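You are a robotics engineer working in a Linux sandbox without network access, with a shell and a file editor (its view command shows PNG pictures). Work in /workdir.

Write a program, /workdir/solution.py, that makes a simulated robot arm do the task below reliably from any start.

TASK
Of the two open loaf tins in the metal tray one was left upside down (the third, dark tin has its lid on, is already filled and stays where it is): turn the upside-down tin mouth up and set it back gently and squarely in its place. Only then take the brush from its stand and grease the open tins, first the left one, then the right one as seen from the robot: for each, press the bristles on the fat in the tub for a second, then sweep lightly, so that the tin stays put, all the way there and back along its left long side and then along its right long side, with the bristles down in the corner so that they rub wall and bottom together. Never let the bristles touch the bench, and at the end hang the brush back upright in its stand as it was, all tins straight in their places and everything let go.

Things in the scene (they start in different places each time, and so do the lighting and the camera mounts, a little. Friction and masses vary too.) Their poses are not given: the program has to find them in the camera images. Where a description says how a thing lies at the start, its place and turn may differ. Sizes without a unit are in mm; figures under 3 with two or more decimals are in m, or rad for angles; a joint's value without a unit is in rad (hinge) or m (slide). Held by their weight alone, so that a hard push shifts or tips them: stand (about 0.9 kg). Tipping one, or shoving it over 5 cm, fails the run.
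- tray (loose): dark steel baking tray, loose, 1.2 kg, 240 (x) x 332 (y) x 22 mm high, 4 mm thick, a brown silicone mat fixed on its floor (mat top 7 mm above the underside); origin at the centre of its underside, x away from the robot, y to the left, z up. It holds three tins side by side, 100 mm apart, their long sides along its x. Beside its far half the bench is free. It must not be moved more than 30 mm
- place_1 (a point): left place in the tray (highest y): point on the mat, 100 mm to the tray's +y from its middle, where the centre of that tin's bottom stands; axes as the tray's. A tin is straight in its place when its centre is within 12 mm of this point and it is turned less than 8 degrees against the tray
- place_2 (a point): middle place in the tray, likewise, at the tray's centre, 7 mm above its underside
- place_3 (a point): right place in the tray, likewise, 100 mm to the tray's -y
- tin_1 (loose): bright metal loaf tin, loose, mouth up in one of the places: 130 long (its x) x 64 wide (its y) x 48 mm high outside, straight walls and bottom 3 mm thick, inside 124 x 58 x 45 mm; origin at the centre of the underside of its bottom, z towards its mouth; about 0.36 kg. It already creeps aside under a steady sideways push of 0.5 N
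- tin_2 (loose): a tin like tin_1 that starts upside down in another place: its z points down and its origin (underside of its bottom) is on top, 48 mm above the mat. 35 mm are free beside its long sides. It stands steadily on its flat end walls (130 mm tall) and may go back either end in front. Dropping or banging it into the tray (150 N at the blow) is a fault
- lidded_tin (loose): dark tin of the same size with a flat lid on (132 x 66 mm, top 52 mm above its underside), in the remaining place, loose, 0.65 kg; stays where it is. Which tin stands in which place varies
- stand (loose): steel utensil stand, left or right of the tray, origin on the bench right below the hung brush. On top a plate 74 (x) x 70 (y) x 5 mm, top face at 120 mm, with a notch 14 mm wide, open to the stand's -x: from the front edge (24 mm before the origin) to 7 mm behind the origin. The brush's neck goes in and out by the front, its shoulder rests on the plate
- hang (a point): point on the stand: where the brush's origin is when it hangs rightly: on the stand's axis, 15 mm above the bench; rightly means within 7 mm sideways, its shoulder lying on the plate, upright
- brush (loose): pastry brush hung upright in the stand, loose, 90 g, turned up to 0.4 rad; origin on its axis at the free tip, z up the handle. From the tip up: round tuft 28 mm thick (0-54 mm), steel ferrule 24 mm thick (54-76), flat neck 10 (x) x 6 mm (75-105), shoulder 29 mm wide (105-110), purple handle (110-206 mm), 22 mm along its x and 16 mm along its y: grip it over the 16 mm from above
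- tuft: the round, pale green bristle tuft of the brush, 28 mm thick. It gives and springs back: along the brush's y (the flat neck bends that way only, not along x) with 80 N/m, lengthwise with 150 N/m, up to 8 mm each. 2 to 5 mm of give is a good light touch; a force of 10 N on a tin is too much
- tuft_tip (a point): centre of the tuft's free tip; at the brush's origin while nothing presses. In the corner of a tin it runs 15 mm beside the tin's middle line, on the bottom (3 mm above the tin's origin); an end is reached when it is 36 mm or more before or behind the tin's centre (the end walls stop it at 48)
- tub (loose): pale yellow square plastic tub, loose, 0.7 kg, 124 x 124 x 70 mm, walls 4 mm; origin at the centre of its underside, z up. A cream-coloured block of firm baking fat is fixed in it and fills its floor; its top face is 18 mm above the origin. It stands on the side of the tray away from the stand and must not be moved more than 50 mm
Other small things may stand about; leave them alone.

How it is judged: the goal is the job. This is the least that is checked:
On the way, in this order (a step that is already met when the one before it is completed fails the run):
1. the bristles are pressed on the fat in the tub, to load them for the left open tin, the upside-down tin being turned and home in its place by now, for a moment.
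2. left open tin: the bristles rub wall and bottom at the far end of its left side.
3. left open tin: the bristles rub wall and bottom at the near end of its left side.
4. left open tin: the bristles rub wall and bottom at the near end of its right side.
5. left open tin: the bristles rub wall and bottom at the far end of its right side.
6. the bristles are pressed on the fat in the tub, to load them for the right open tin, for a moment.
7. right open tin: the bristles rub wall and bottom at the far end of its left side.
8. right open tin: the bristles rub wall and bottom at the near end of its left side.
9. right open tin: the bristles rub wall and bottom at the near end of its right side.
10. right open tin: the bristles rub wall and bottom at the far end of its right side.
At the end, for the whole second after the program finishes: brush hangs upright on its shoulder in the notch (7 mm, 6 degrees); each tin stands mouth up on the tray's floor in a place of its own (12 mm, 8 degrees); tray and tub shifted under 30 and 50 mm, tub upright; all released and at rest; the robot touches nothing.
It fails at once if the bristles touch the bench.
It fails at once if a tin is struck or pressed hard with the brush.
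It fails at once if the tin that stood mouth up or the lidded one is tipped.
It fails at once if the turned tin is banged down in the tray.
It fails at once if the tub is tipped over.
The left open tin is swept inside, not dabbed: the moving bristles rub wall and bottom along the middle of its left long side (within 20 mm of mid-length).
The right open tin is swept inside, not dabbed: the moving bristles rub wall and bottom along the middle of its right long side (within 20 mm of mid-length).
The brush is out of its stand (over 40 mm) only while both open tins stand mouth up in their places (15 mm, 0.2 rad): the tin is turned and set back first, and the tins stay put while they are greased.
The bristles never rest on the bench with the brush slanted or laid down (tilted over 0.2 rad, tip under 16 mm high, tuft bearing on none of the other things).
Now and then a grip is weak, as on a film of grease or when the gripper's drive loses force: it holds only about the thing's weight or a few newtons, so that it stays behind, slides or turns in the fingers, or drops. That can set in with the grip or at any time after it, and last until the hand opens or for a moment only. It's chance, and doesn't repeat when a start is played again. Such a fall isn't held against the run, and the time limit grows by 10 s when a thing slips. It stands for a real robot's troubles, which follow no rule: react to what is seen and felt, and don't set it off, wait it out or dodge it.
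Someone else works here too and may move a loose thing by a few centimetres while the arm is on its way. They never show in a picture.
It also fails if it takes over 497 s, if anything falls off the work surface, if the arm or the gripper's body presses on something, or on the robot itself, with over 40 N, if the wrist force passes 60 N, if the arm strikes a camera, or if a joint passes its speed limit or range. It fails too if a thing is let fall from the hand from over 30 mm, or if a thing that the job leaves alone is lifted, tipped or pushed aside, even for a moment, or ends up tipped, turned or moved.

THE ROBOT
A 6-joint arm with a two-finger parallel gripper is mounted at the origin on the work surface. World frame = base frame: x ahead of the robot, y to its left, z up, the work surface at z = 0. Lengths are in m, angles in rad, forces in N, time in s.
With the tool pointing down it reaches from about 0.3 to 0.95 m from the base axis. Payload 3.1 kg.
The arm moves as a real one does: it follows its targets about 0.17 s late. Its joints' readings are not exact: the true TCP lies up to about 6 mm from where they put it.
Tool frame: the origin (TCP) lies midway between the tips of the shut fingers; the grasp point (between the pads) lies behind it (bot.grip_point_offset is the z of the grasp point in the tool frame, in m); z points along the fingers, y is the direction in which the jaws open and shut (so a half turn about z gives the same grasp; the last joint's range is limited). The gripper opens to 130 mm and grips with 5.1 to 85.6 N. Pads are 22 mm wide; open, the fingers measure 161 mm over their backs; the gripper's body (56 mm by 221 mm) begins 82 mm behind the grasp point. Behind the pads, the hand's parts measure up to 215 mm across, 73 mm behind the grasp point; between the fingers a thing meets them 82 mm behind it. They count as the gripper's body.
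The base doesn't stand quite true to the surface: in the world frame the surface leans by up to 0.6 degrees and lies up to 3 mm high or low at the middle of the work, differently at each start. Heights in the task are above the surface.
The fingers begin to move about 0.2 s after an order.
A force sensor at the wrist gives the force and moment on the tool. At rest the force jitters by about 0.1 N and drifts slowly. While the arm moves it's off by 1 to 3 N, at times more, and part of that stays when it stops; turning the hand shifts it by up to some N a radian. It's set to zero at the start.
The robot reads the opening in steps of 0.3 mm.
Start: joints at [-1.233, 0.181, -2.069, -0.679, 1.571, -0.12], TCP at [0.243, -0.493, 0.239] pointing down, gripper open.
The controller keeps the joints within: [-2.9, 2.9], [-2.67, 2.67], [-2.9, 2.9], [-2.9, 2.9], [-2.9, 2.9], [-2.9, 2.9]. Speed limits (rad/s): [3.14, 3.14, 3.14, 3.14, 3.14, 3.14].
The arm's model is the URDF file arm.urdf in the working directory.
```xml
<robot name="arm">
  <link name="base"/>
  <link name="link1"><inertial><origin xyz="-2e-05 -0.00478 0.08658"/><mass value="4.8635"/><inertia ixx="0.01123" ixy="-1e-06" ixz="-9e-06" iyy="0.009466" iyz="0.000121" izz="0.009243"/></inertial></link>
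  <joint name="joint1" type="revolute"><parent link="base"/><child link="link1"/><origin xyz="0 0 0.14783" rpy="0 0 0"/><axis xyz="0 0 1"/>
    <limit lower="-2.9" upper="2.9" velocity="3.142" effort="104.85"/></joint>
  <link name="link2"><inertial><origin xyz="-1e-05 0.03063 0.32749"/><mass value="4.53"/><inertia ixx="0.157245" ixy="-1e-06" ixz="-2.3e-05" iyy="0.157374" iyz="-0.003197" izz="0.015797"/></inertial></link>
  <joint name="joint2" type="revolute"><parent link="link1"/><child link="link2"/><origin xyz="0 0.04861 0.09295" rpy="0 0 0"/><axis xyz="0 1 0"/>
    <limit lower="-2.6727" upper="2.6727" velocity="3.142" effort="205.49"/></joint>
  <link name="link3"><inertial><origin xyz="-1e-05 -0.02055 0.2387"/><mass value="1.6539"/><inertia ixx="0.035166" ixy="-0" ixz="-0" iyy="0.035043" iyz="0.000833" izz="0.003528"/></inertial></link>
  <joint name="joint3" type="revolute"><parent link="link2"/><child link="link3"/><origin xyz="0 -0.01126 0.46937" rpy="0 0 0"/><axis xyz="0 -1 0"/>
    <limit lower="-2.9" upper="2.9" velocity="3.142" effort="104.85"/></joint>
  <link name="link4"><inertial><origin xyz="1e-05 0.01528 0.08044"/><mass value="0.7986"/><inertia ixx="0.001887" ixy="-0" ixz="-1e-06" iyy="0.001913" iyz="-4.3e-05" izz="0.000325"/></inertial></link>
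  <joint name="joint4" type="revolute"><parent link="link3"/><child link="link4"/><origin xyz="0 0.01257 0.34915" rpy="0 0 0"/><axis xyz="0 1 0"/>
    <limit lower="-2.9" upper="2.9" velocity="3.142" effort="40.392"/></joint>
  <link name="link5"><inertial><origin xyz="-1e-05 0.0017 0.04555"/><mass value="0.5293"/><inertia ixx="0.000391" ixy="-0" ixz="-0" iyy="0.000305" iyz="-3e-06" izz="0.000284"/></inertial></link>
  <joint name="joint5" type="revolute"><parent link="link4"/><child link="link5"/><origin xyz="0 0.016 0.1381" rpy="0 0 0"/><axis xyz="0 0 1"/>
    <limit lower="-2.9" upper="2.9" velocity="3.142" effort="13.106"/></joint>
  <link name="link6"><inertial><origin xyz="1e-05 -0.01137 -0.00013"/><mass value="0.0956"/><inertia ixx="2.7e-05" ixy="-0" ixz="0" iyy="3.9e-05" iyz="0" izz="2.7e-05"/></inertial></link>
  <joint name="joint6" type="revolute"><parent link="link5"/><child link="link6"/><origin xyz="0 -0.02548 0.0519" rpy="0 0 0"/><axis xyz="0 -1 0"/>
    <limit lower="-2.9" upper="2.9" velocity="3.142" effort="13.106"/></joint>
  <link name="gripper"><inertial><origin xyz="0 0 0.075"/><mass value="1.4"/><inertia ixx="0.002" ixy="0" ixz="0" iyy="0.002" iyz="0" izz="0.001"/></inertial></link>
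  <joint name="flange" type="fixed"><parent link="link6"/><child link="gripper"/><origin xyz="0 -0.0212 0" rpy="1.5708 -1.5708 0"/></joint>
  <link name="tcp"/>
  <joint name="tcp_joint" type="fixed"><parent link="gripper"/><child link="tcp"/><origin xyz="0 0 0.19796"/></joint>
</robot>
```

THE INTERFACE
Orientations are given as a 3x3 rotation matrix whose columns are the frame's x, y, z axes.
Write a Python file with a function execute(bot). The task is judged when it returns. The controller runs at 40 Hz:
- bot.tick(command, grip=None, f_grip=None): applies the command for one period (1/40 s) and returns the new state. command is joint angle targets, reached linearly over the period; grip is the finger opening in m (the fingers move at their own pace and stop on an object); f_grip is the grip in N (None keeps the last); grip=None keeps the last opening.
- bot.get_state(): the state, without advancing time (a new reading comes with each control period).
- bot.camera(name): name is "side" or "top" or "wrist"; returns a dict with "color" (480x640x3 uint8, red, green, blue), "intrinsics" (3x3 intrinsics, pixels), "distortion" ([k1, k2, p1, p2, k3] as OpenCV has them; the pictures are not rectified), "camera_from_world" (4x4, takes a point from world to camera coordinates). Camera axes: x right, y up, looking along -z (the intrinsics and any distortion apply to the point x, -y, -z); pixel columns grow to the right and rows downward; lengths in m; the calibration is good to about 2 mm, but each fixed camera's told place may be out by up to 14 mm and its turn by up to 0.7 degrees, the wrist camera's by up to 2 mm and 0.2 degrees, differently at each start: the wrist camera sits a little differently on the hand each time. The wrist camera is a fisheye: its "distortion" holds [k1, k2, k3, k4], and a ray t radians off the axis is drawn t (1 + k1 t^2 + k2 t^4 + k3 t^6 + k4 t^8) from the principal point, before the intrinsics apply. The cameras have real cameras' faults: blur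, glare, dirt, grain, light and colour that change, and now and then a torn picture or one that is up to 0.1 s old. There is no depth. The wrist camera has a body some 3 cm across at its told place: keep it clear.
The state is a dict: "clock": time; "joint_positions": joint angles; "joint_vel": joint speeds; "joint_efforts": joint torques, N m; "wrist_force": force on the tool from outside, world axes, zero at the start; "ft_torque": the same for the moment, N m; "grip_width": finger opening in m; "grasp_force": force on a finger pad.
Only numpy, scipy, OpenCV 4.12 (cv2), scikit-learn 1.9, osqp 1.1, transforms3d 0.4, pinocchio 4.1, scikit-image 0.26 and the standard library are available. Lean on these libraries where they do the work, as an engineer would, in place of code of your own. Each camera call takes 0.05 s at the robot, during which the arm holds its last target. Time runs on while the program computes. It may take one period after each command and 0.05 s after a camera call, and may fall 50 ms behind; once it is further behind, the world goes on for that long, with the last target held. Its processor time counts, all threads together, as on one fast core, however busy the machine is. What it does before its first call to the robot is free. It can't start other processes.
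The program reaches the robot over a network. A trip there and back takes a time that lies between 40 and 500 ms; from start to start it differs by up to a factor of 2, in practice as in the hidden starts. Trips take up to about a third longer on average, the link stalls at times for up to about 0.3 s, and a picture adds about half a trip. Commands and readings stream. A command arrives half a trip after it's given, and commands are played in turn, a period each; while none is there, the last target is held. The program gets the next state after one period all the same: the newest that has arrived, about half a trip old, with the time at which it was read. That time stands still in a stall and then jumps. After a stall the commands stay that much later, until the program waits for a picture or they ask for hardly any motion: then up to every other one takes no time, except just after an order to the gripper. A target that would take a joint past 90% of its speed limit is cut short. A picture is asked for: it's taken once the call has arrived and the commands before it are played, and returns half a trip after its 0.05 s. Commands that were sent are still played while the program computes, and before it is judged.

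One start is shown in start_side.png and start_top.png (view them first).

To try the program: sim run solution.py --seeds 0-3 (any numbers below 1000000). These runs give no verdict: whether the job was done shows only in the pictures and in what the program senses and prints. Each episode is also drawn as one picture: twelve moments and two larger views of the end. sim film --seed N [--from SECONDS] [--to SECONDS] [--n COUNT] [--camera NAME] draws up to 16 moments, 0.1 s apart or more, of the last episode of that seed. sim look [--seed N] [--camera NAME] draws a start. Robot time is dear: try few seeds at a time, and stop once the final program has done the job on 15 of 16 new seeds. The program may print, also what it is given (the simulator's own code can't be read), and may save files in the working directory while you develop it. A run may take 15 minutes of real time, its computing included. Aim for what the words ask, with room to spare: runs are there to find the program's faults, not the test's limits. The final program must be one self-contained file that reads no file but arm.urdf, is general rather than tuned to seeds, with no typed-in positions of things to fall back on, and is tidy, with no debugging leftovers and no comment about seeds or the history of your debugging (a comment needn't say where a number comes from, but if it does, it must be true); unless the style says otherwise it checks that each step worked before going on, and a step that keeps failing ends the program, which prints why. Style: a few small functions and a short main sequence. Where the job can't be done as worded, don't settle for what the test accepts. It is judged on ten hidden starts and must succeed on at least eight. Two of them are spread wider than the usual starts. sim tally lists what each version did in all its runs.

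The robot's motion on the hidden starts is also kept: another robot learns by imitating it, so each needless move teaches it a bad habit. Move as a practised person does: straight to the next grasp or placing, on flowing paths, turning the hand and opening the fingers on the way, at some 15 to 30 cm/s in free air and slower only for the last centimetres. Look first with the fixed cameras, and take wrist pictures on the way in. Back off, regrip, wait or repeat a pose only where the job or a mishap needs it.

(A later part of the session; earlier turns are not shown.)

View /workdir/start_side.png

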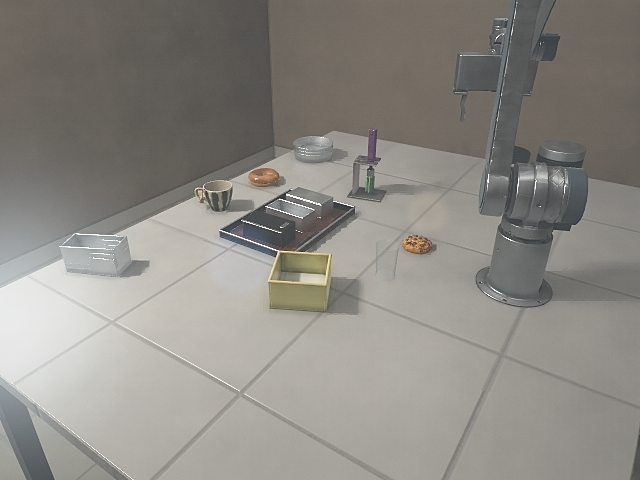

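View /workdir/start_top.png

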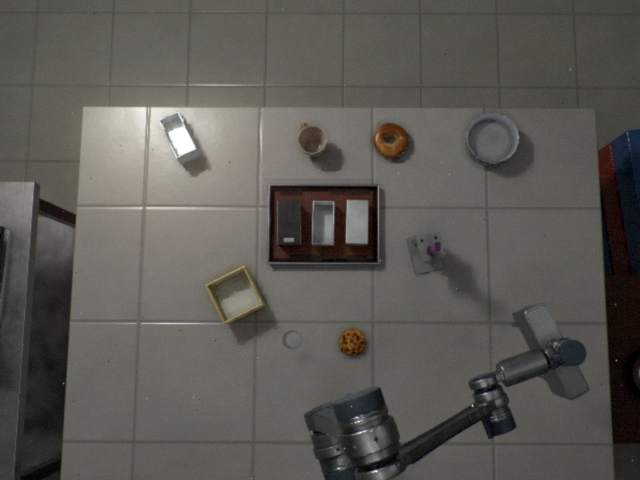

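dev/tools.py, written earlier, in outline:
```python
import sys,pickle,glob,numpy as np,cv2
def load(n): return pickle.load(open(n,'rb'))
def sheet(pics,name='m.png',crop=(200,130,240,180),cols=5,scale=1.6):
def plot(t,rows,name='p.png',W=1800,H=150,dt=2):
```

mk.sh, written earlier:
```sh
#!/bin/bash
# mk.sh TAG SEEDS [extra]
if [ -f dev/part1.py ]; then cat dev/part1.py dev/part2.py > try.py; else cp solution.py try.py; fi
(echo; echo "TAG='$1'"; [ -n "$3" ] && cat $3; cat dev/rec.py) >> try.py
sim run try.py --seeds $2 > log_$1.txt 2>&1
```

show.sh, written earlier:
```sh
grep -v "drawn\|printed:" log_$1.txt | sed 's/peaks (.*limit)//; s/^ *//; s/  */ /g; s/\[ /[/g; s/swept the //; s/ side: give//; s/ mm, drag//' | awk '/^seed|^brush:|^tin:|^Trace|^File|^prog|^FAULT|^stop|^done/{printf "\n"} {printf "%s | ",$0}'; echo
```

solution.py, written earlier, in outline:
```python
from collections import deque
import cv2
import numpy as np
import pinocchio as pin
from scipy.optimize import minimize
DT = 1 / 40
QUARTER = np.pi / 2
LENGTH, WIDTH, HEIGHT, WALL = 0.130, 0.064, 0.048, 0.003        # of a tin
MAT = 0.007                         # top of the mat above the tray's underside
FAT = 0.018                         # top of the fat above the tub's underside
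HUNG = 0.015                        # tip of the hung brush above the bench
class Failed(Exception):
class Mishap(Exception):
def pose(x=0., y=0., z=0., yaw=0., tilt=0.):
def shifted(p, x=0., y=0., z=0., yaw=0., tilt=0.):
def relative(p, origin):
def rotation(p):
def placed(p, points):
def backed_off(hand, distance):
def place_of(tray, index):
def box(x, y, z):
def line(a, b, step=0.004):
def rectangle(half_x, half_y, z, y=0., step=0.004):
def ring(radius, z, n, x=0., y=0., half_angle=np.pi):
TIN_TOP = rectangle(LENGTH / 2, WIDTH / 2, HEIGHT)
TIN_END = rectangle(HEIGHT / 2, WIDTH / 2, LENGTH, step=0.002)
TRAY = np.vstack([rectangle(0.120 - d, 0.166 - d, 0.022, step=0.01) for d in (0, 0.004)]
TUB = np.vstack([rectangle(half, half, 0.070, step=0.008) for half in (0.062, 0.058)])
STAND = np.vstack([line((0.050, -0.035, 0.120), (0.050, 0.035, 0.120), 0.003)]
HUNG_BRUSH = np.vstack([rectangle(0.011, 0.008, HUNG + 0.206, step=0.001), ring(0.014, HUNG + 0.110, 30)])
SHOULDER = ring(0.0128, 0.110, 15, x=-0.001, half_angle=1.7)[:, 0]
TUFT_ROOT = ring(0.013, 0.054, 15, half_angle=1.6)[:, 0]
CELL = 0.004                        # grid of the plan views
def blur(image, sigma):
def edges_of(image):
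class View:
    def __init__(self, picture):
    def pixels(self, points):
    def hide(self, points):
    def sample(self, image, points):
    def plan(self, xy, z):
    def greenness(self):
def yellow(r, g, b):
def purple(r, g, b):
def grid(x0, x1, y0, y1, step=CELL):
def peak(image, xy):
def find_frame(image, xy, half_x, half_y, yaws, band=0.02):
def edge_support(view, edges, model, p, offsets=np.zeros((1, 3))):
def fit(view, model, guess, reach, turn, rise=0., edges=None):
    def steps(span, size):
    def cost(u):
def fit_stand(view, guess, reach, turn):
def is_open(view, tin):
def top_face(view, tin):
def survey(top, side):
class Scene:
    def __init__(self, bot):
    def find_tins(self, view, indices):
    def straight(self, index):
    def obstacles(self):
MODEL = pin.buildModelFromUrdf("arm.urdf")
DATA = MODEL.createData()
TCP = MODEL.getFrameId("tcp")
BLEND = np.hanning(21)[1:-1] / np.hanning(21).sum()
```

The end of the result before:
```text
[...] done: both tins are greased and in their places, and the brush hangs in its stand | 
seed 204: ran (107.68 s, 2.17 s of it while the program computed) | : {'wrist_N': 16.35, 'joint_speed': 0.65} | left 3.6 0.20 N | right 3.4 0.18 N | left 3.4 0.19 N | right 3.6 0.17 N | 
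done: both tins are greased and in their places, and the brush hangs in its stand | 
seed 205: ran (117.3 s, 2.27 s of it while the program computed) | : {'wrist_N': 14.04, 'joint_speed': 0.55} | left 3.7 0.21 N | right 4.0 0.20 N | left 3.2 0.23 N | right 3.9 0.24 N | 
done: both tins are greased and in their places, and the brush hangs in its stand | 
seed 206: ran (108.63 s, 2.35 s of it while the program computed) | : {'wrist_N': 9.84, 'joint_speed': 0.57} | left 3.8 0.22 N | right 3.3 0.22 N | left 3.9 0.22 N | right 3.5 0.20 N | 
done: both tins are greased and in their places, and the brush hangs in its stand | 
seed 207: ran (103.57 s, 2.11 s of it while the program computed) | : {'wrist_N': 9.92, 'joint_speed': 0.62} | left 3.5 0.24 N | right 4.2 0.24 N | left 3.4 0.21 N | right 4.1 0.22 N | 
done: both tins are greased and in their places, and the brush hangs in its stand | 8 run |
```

```bash
cd /workdir && sim run solution.py --seeds 208-215 > log_w2.txt 2>&1; bash show.sh w2; grep -h picture log_w1.txt log_w2.txt; python3 -c "
import cv2,glob
print(cv2.imread(glob.glob('pics/film_*_200.png')[0]).shape)"; cp pics/film_*_200.png m.png
```

View /workdir/m.png

```text

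seed 208: ran (111.19 s, 2.16 s of it while the program computed) | : {'wrist_N': 12.58, 'joint_speed': 0.58} | left 3.3 0.20 N | right 3.7 0.21 N | left 3.2 0.20 N | right 4.1 0.21 N | 
done: both tins are greased and in their places, and the brush hangs in its stand | 
seed 209: ran (120.19 s, 2.25 s of it while the program computed) | : {'wrist_N': 15.47, 'joint_speed': 0.58} | left 3.6 0.19 N | right 3.2 0.18 N | left 3.5 0.19 N | right 3.6 0.19 N | 
done: both tins are greased and in their places, and the brush hangs in its stand | 
seed 210: ran (109.03 s, 2.15 s of it while the program computed) | : {'wrist_N': 17.43, 'joint_speed': 0.65} | left 3.6 0.18 N | right 3.7 0.20 N | left 3.6 0.21 N | right 3.7 0.21 N | 
done: both tins are greased and in their places, and the brush hangs in its stand | 
seed 211: ran (115.92 s, 2.12 s of it while the program computed) | : {'wrist_N': 10.51, 'joint_speed': 0.63} | 
brush: the fingers got no hold on it; gripping again | left 3.8 0.22 N | right 3.5 0.20 N | left 3.7 0.25 N | right 3.8 0.24 N | 
done: both tins are greased and in their places, and the brush hangs in its stand | 
seed 212: ran (125.27 s, 3.11 s of it while the program computed) | : {'wrist_N': 22.03, 'joint_speed': 0.62} | left 3.7 0.16 N | right 4.2 0.19 N | left 3.6 0.20 N | right 3.5 0.21 N | 
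done: both tins are greased and in their places, and the brush hangs in its stand | 
seed 213: ran (117.71 s, 2.82 s of it while the program computed) | : {'wrist_N': 10.68, 'joint_speed': 0.56} | 
tin: it left the fingers; looking again | left 3.6 0.22 N | right 3.6 0.22 N | left 3.4 0.21 N | right 3.5 0.21 N | 
done: both tins are greased and in their places, and the brush hangs in its stand | 
seed 214: ran (128.07 s, 2.24 s of it while the program computed) | : {'wrist_N': 10.43, 'joint_speed': 0.59} | 
brush: the grip has gone weak; hanging it up to grip it afresh | left 3.6 0.25 N | right 3.8 0.22 N | left 3.6 0.22 N | right 4.0 0.22 N | 
done: both tins are greased and in their places, and the brush hangs in its stand | 
seed 215: ran (23.09 s, 1.9 s of it while the program computed) | : {'wrist_N': 8.5, 'joint_speed': 0.65} | 
tin: the fingers got no hold on it; looking again | 
stopped: cannot make out how the tin lies | 8 run | 
seed 200 drawn, picture: /workdir/pics/film_80_200.png
seed 201 drawn, picture: /workdir/pics/film_80_201.png
seed 202 drawn, picture: /workdir/pics/film_80_202.png
seed 203 drawn, picture: /workdir/pics/film_80_203.png
seed 204 drawn, picture: /workdir/pics/film_80_204.png
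seed 205 drawn, picture: /workdir/pics/film_80_205.png
seed 206 drawn, picture: /workdir/pics/film_80_206.png
seed 207 drawn, picture: /workdir/pics/film_80_207.png
seed 208 drawn, picture: /workdir/pics/film_88_208.png
seed 209 drawn, picture: /workdir/pics/film_88_209.png
seed 210 drawn, picture: /workdir/pics/film_88_210.png
seed 211 drawn, picture: /workdir/pics/film_88_211.png
seed 212 drawn, picture: /workdir/pics/film_88_212.png
seed 213 drawn, picture: /workdir/pics/film_88_213.png
seed 214 drawn, picture: /workdir/pics/film_88_214.png
seed 215 drawn, picture: /workdir/pics/film_88_215.png
(1125, 1200, 3)
```

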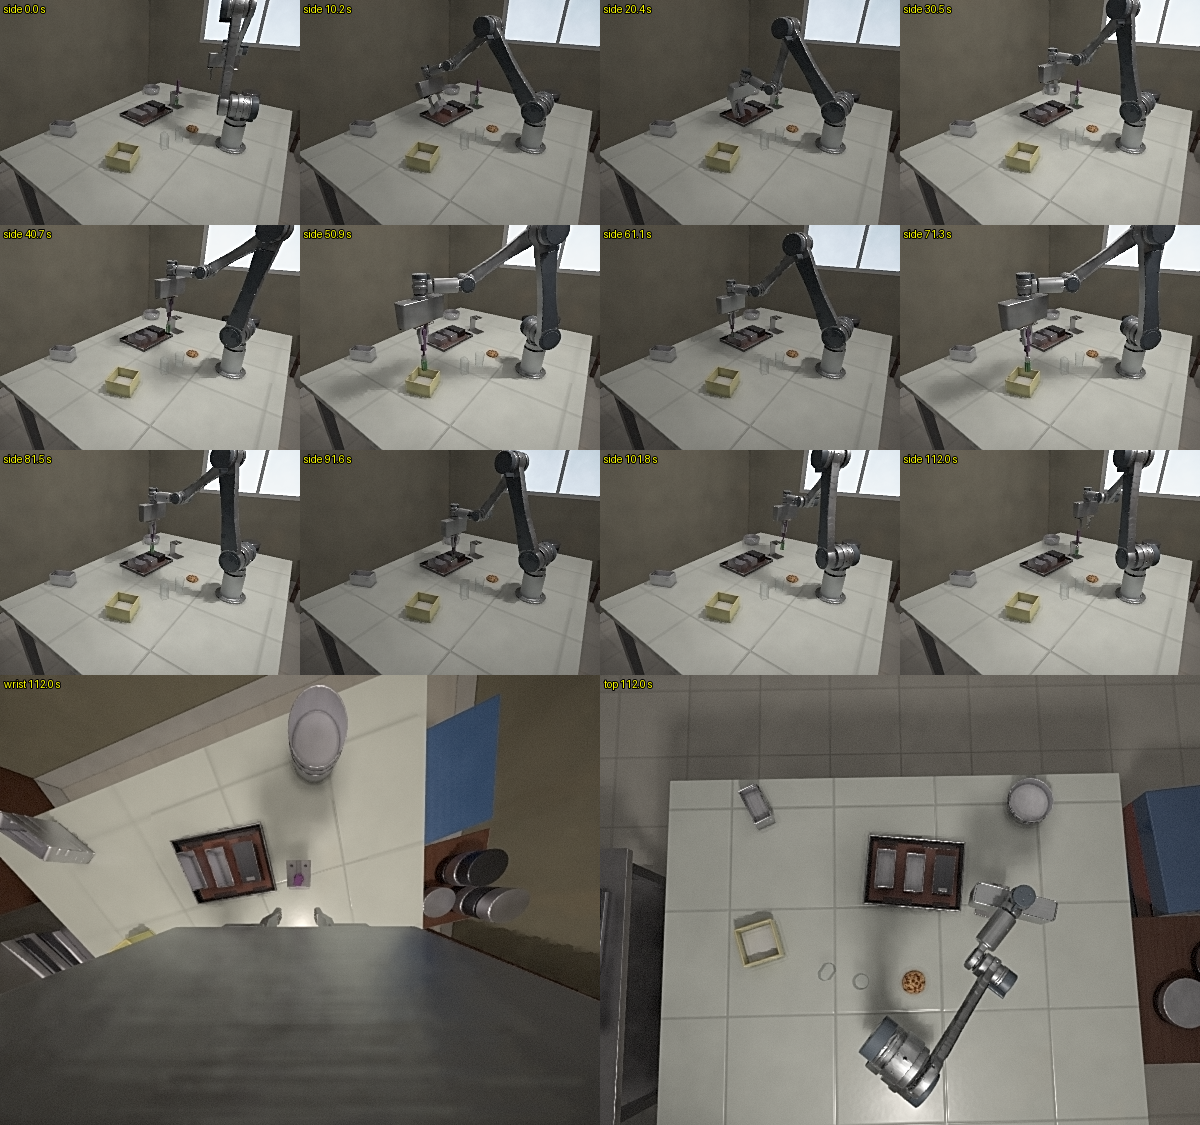

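View /workdir/pics/film_88_215.png

```bash
cd /workdir && sim film --seed 215 --from 12 --to 23 --n 16 --camera wrist; cp $(ls -t pics/part_*_215.png | head -1) m.png; sim tally | tail -2
```

View /workdir/m.png

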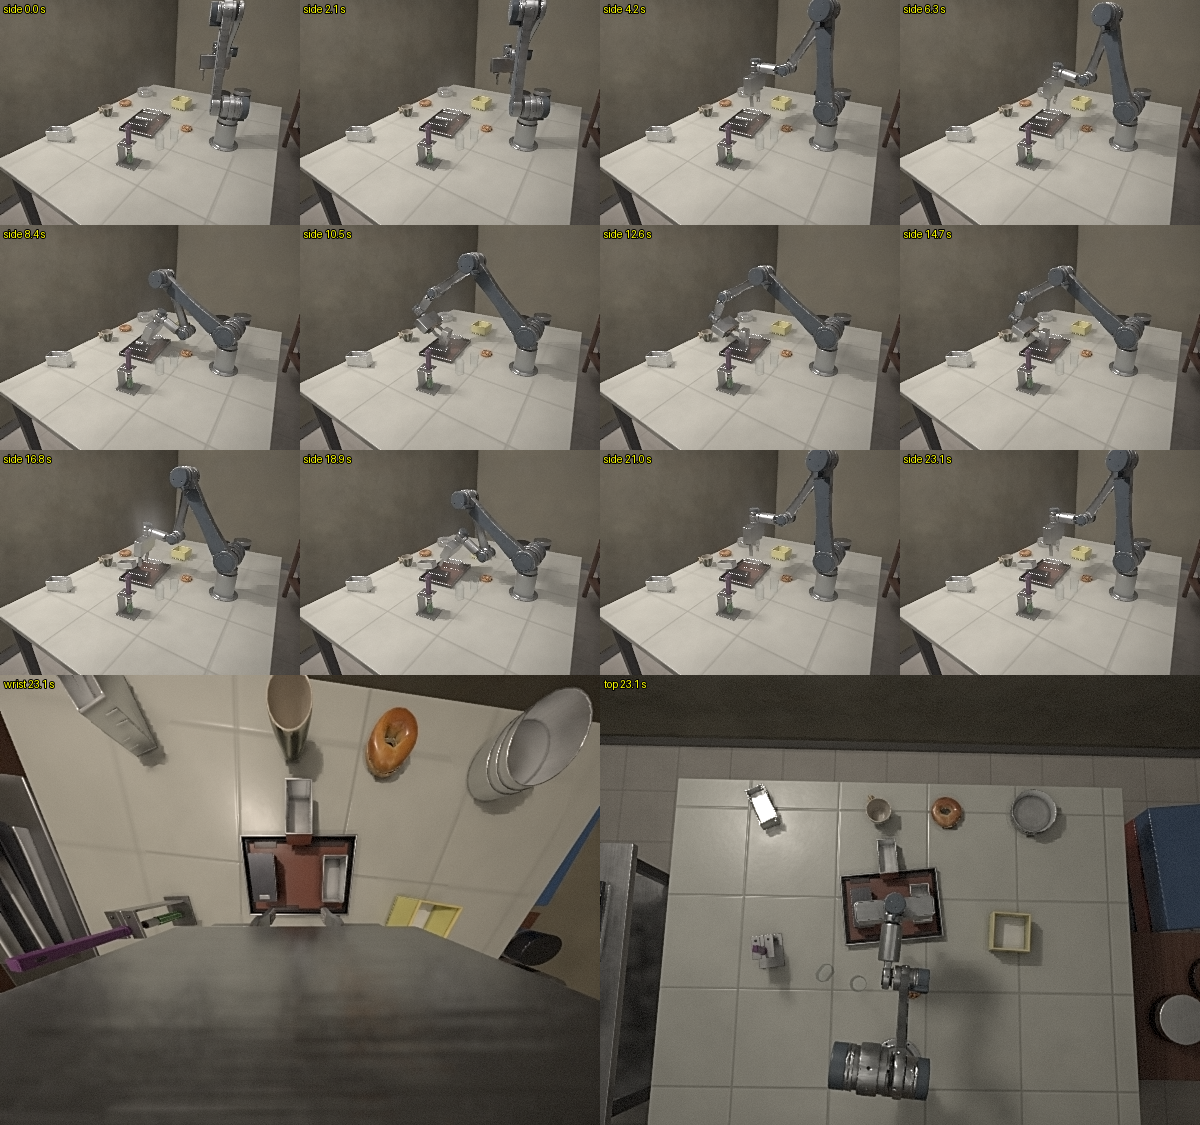

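```text
picture: /workdir/pics/part_4_215.png
version 15, try.py: 4 runs, on seeds 100,104,109,113; peak wrist force 16 N, highest fall 0 mm, largest shift of a thing to be left alone 0 mm
version 16, solution.py as it stands: 16 runs, on seeds 200-215; peak wrist force 22 N, highest fall 14 mm, largest shift of a thing to be left alone 1 mm
```

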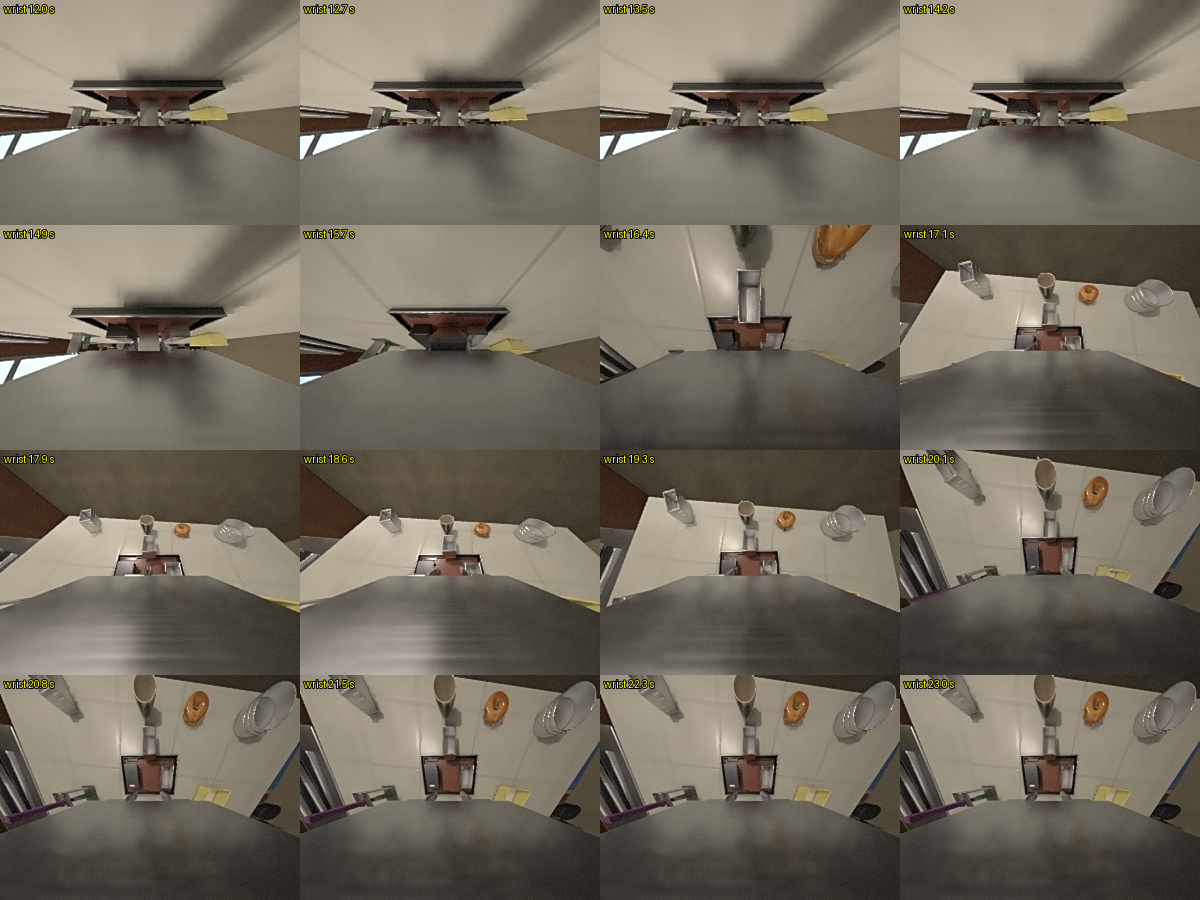

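```bash
cd /workdir && sim film --seed 215 --from 14.6 --to 16.1 --n 16 --camera side; python3 - <<'E'
import cv2,glob,os,numpy as np
f=max(glob.glob('pics/part_*_215.png'),key=os.path.getmtime); im=cv2.imread(f)
T=[cv2.resize(im[r*225+85:r*225+150,c*300+100:c*300+185],None,fx=5,fy=5,interpolation=cv2.INTER_CUBIC) for r in range(4) for c in range(4)]
cv2.imwrite('m.png',np.vstack([np.hstack(T[i:i+4]) for i in range(0,16,4)]))
E
```

View /workdir/m.png

```text
picture: /workdir/pics/part_5_215.png
```

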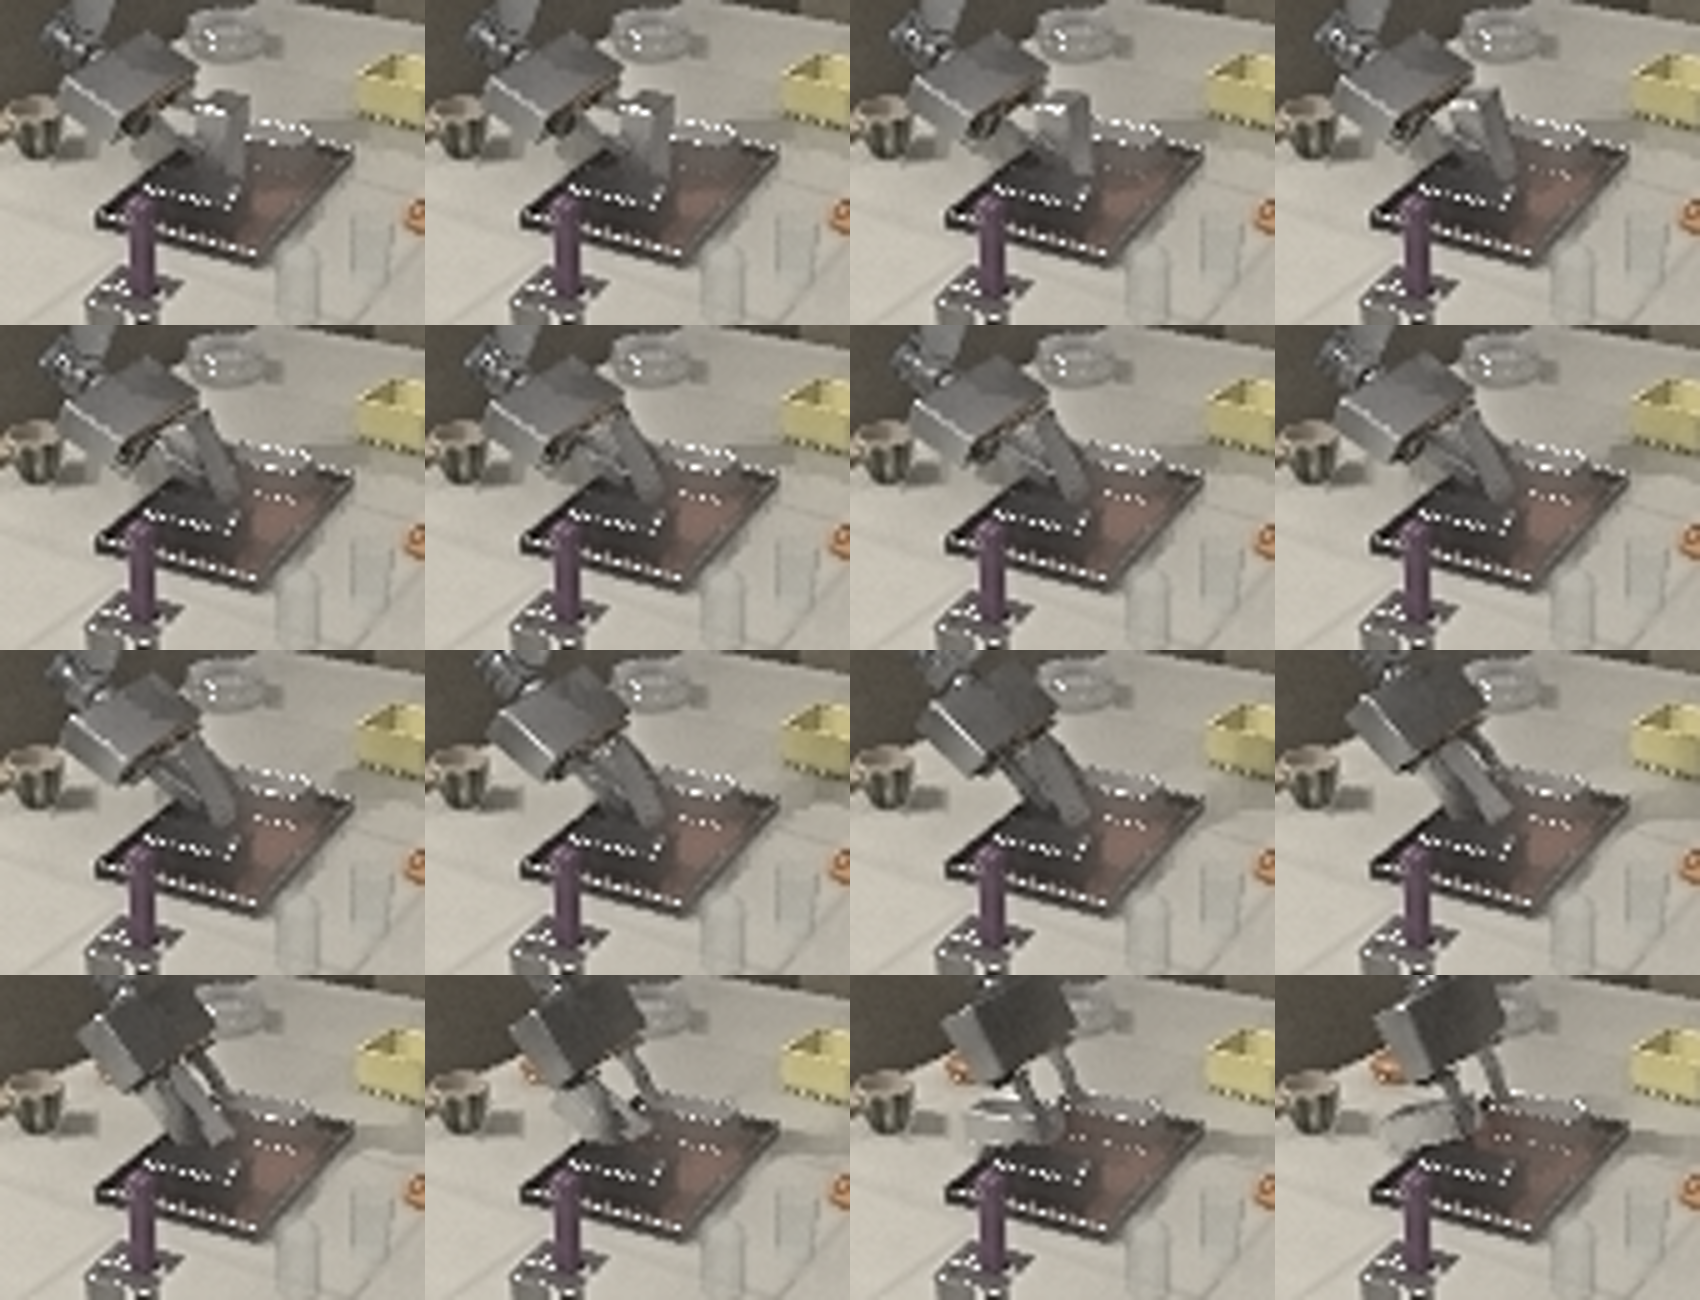

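```bash
cd /workdir && cat > dev/short.py <<'E'
exec(open('dev/instr.py').read())
def grease_tins(*a): raise Failed('flip only')
E
./mk.sh r 215 dev/short.py; bash show.sh r; cat > dev/t32.py <<'E'
import sys,glob; sys.path.insert(0,'dev'); sys.path.insert(0,'.')
from tools import *
import solution as S
def rel(f):
    log,pics=load(f); t,P,F=series(log,S.hand_pose); C=np.array([S.hand_pose(l[0]) for l in log])
    k=next(i for i,l in enumerate(log) if 'carry_tin/release' in l[3])
    R=S.rotation(S.pose(yaw=P[k,3])); F=np.c_[F[:,:3]@R,F[:,3:]@R]
    W=np.array([l[2]['grip_width'] for l in log]); G=np.array([l[2]['grasp_force'] for l in log])
    return k,t,P,C,F,W,G,R
if __name__=='__main__':
    k,t,P,C,F,W,G,R=rel(sys.argv[1]); s=slice(k-70,k+75); F=F-F[k-50:k-40].mean(0)
    n=np.arange(len(t))*0.025
    plot(n[s],[('Fx Fy Fz',F[s,:3].T,2),('M',F[s,3:].T,.2),('z cmd/act',[(C[s,2]-C[k,2])*1e3,(P[s,2]-C[k,2])*1e3],1),('x',[((C[s,:3]-C[k,:3])@R)[:,0]*1e3,((P[s,:3]-C[k,:3])@R)[:,0]*1e3],.5,-2,2),('w',W[s]*1e3,5),('g',G[s],5)],dt=.25)
E
python3 dev/t32.py $(ls -t data/r_*.pk | head -1)
```

View /workdir/p.png

```text

seed 215: ran (30.59 s, 1.79 s of it while the program computed) | : {'wrist_N': 12.99, 'joint_speed': 0.65} | tray [8 -7 0 1] 0.77 | tin [4 0 0 -1] 0.86 | end [-20 11 0 -1] 0.47 | 4.0 down | plan [0.53 0.03] 0.025 [-25. -35.] | 14.7 low True 8.7 | 25.0 low True 6.0 | tray [-1 0 1 0] 0.79 | tin [3 0 0 0] 0.85 | end [28 -16 0 2] 0.45 | 27.8 up | 
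stopped: flip only | data/r_fea181e6.pk | 1 run |
```

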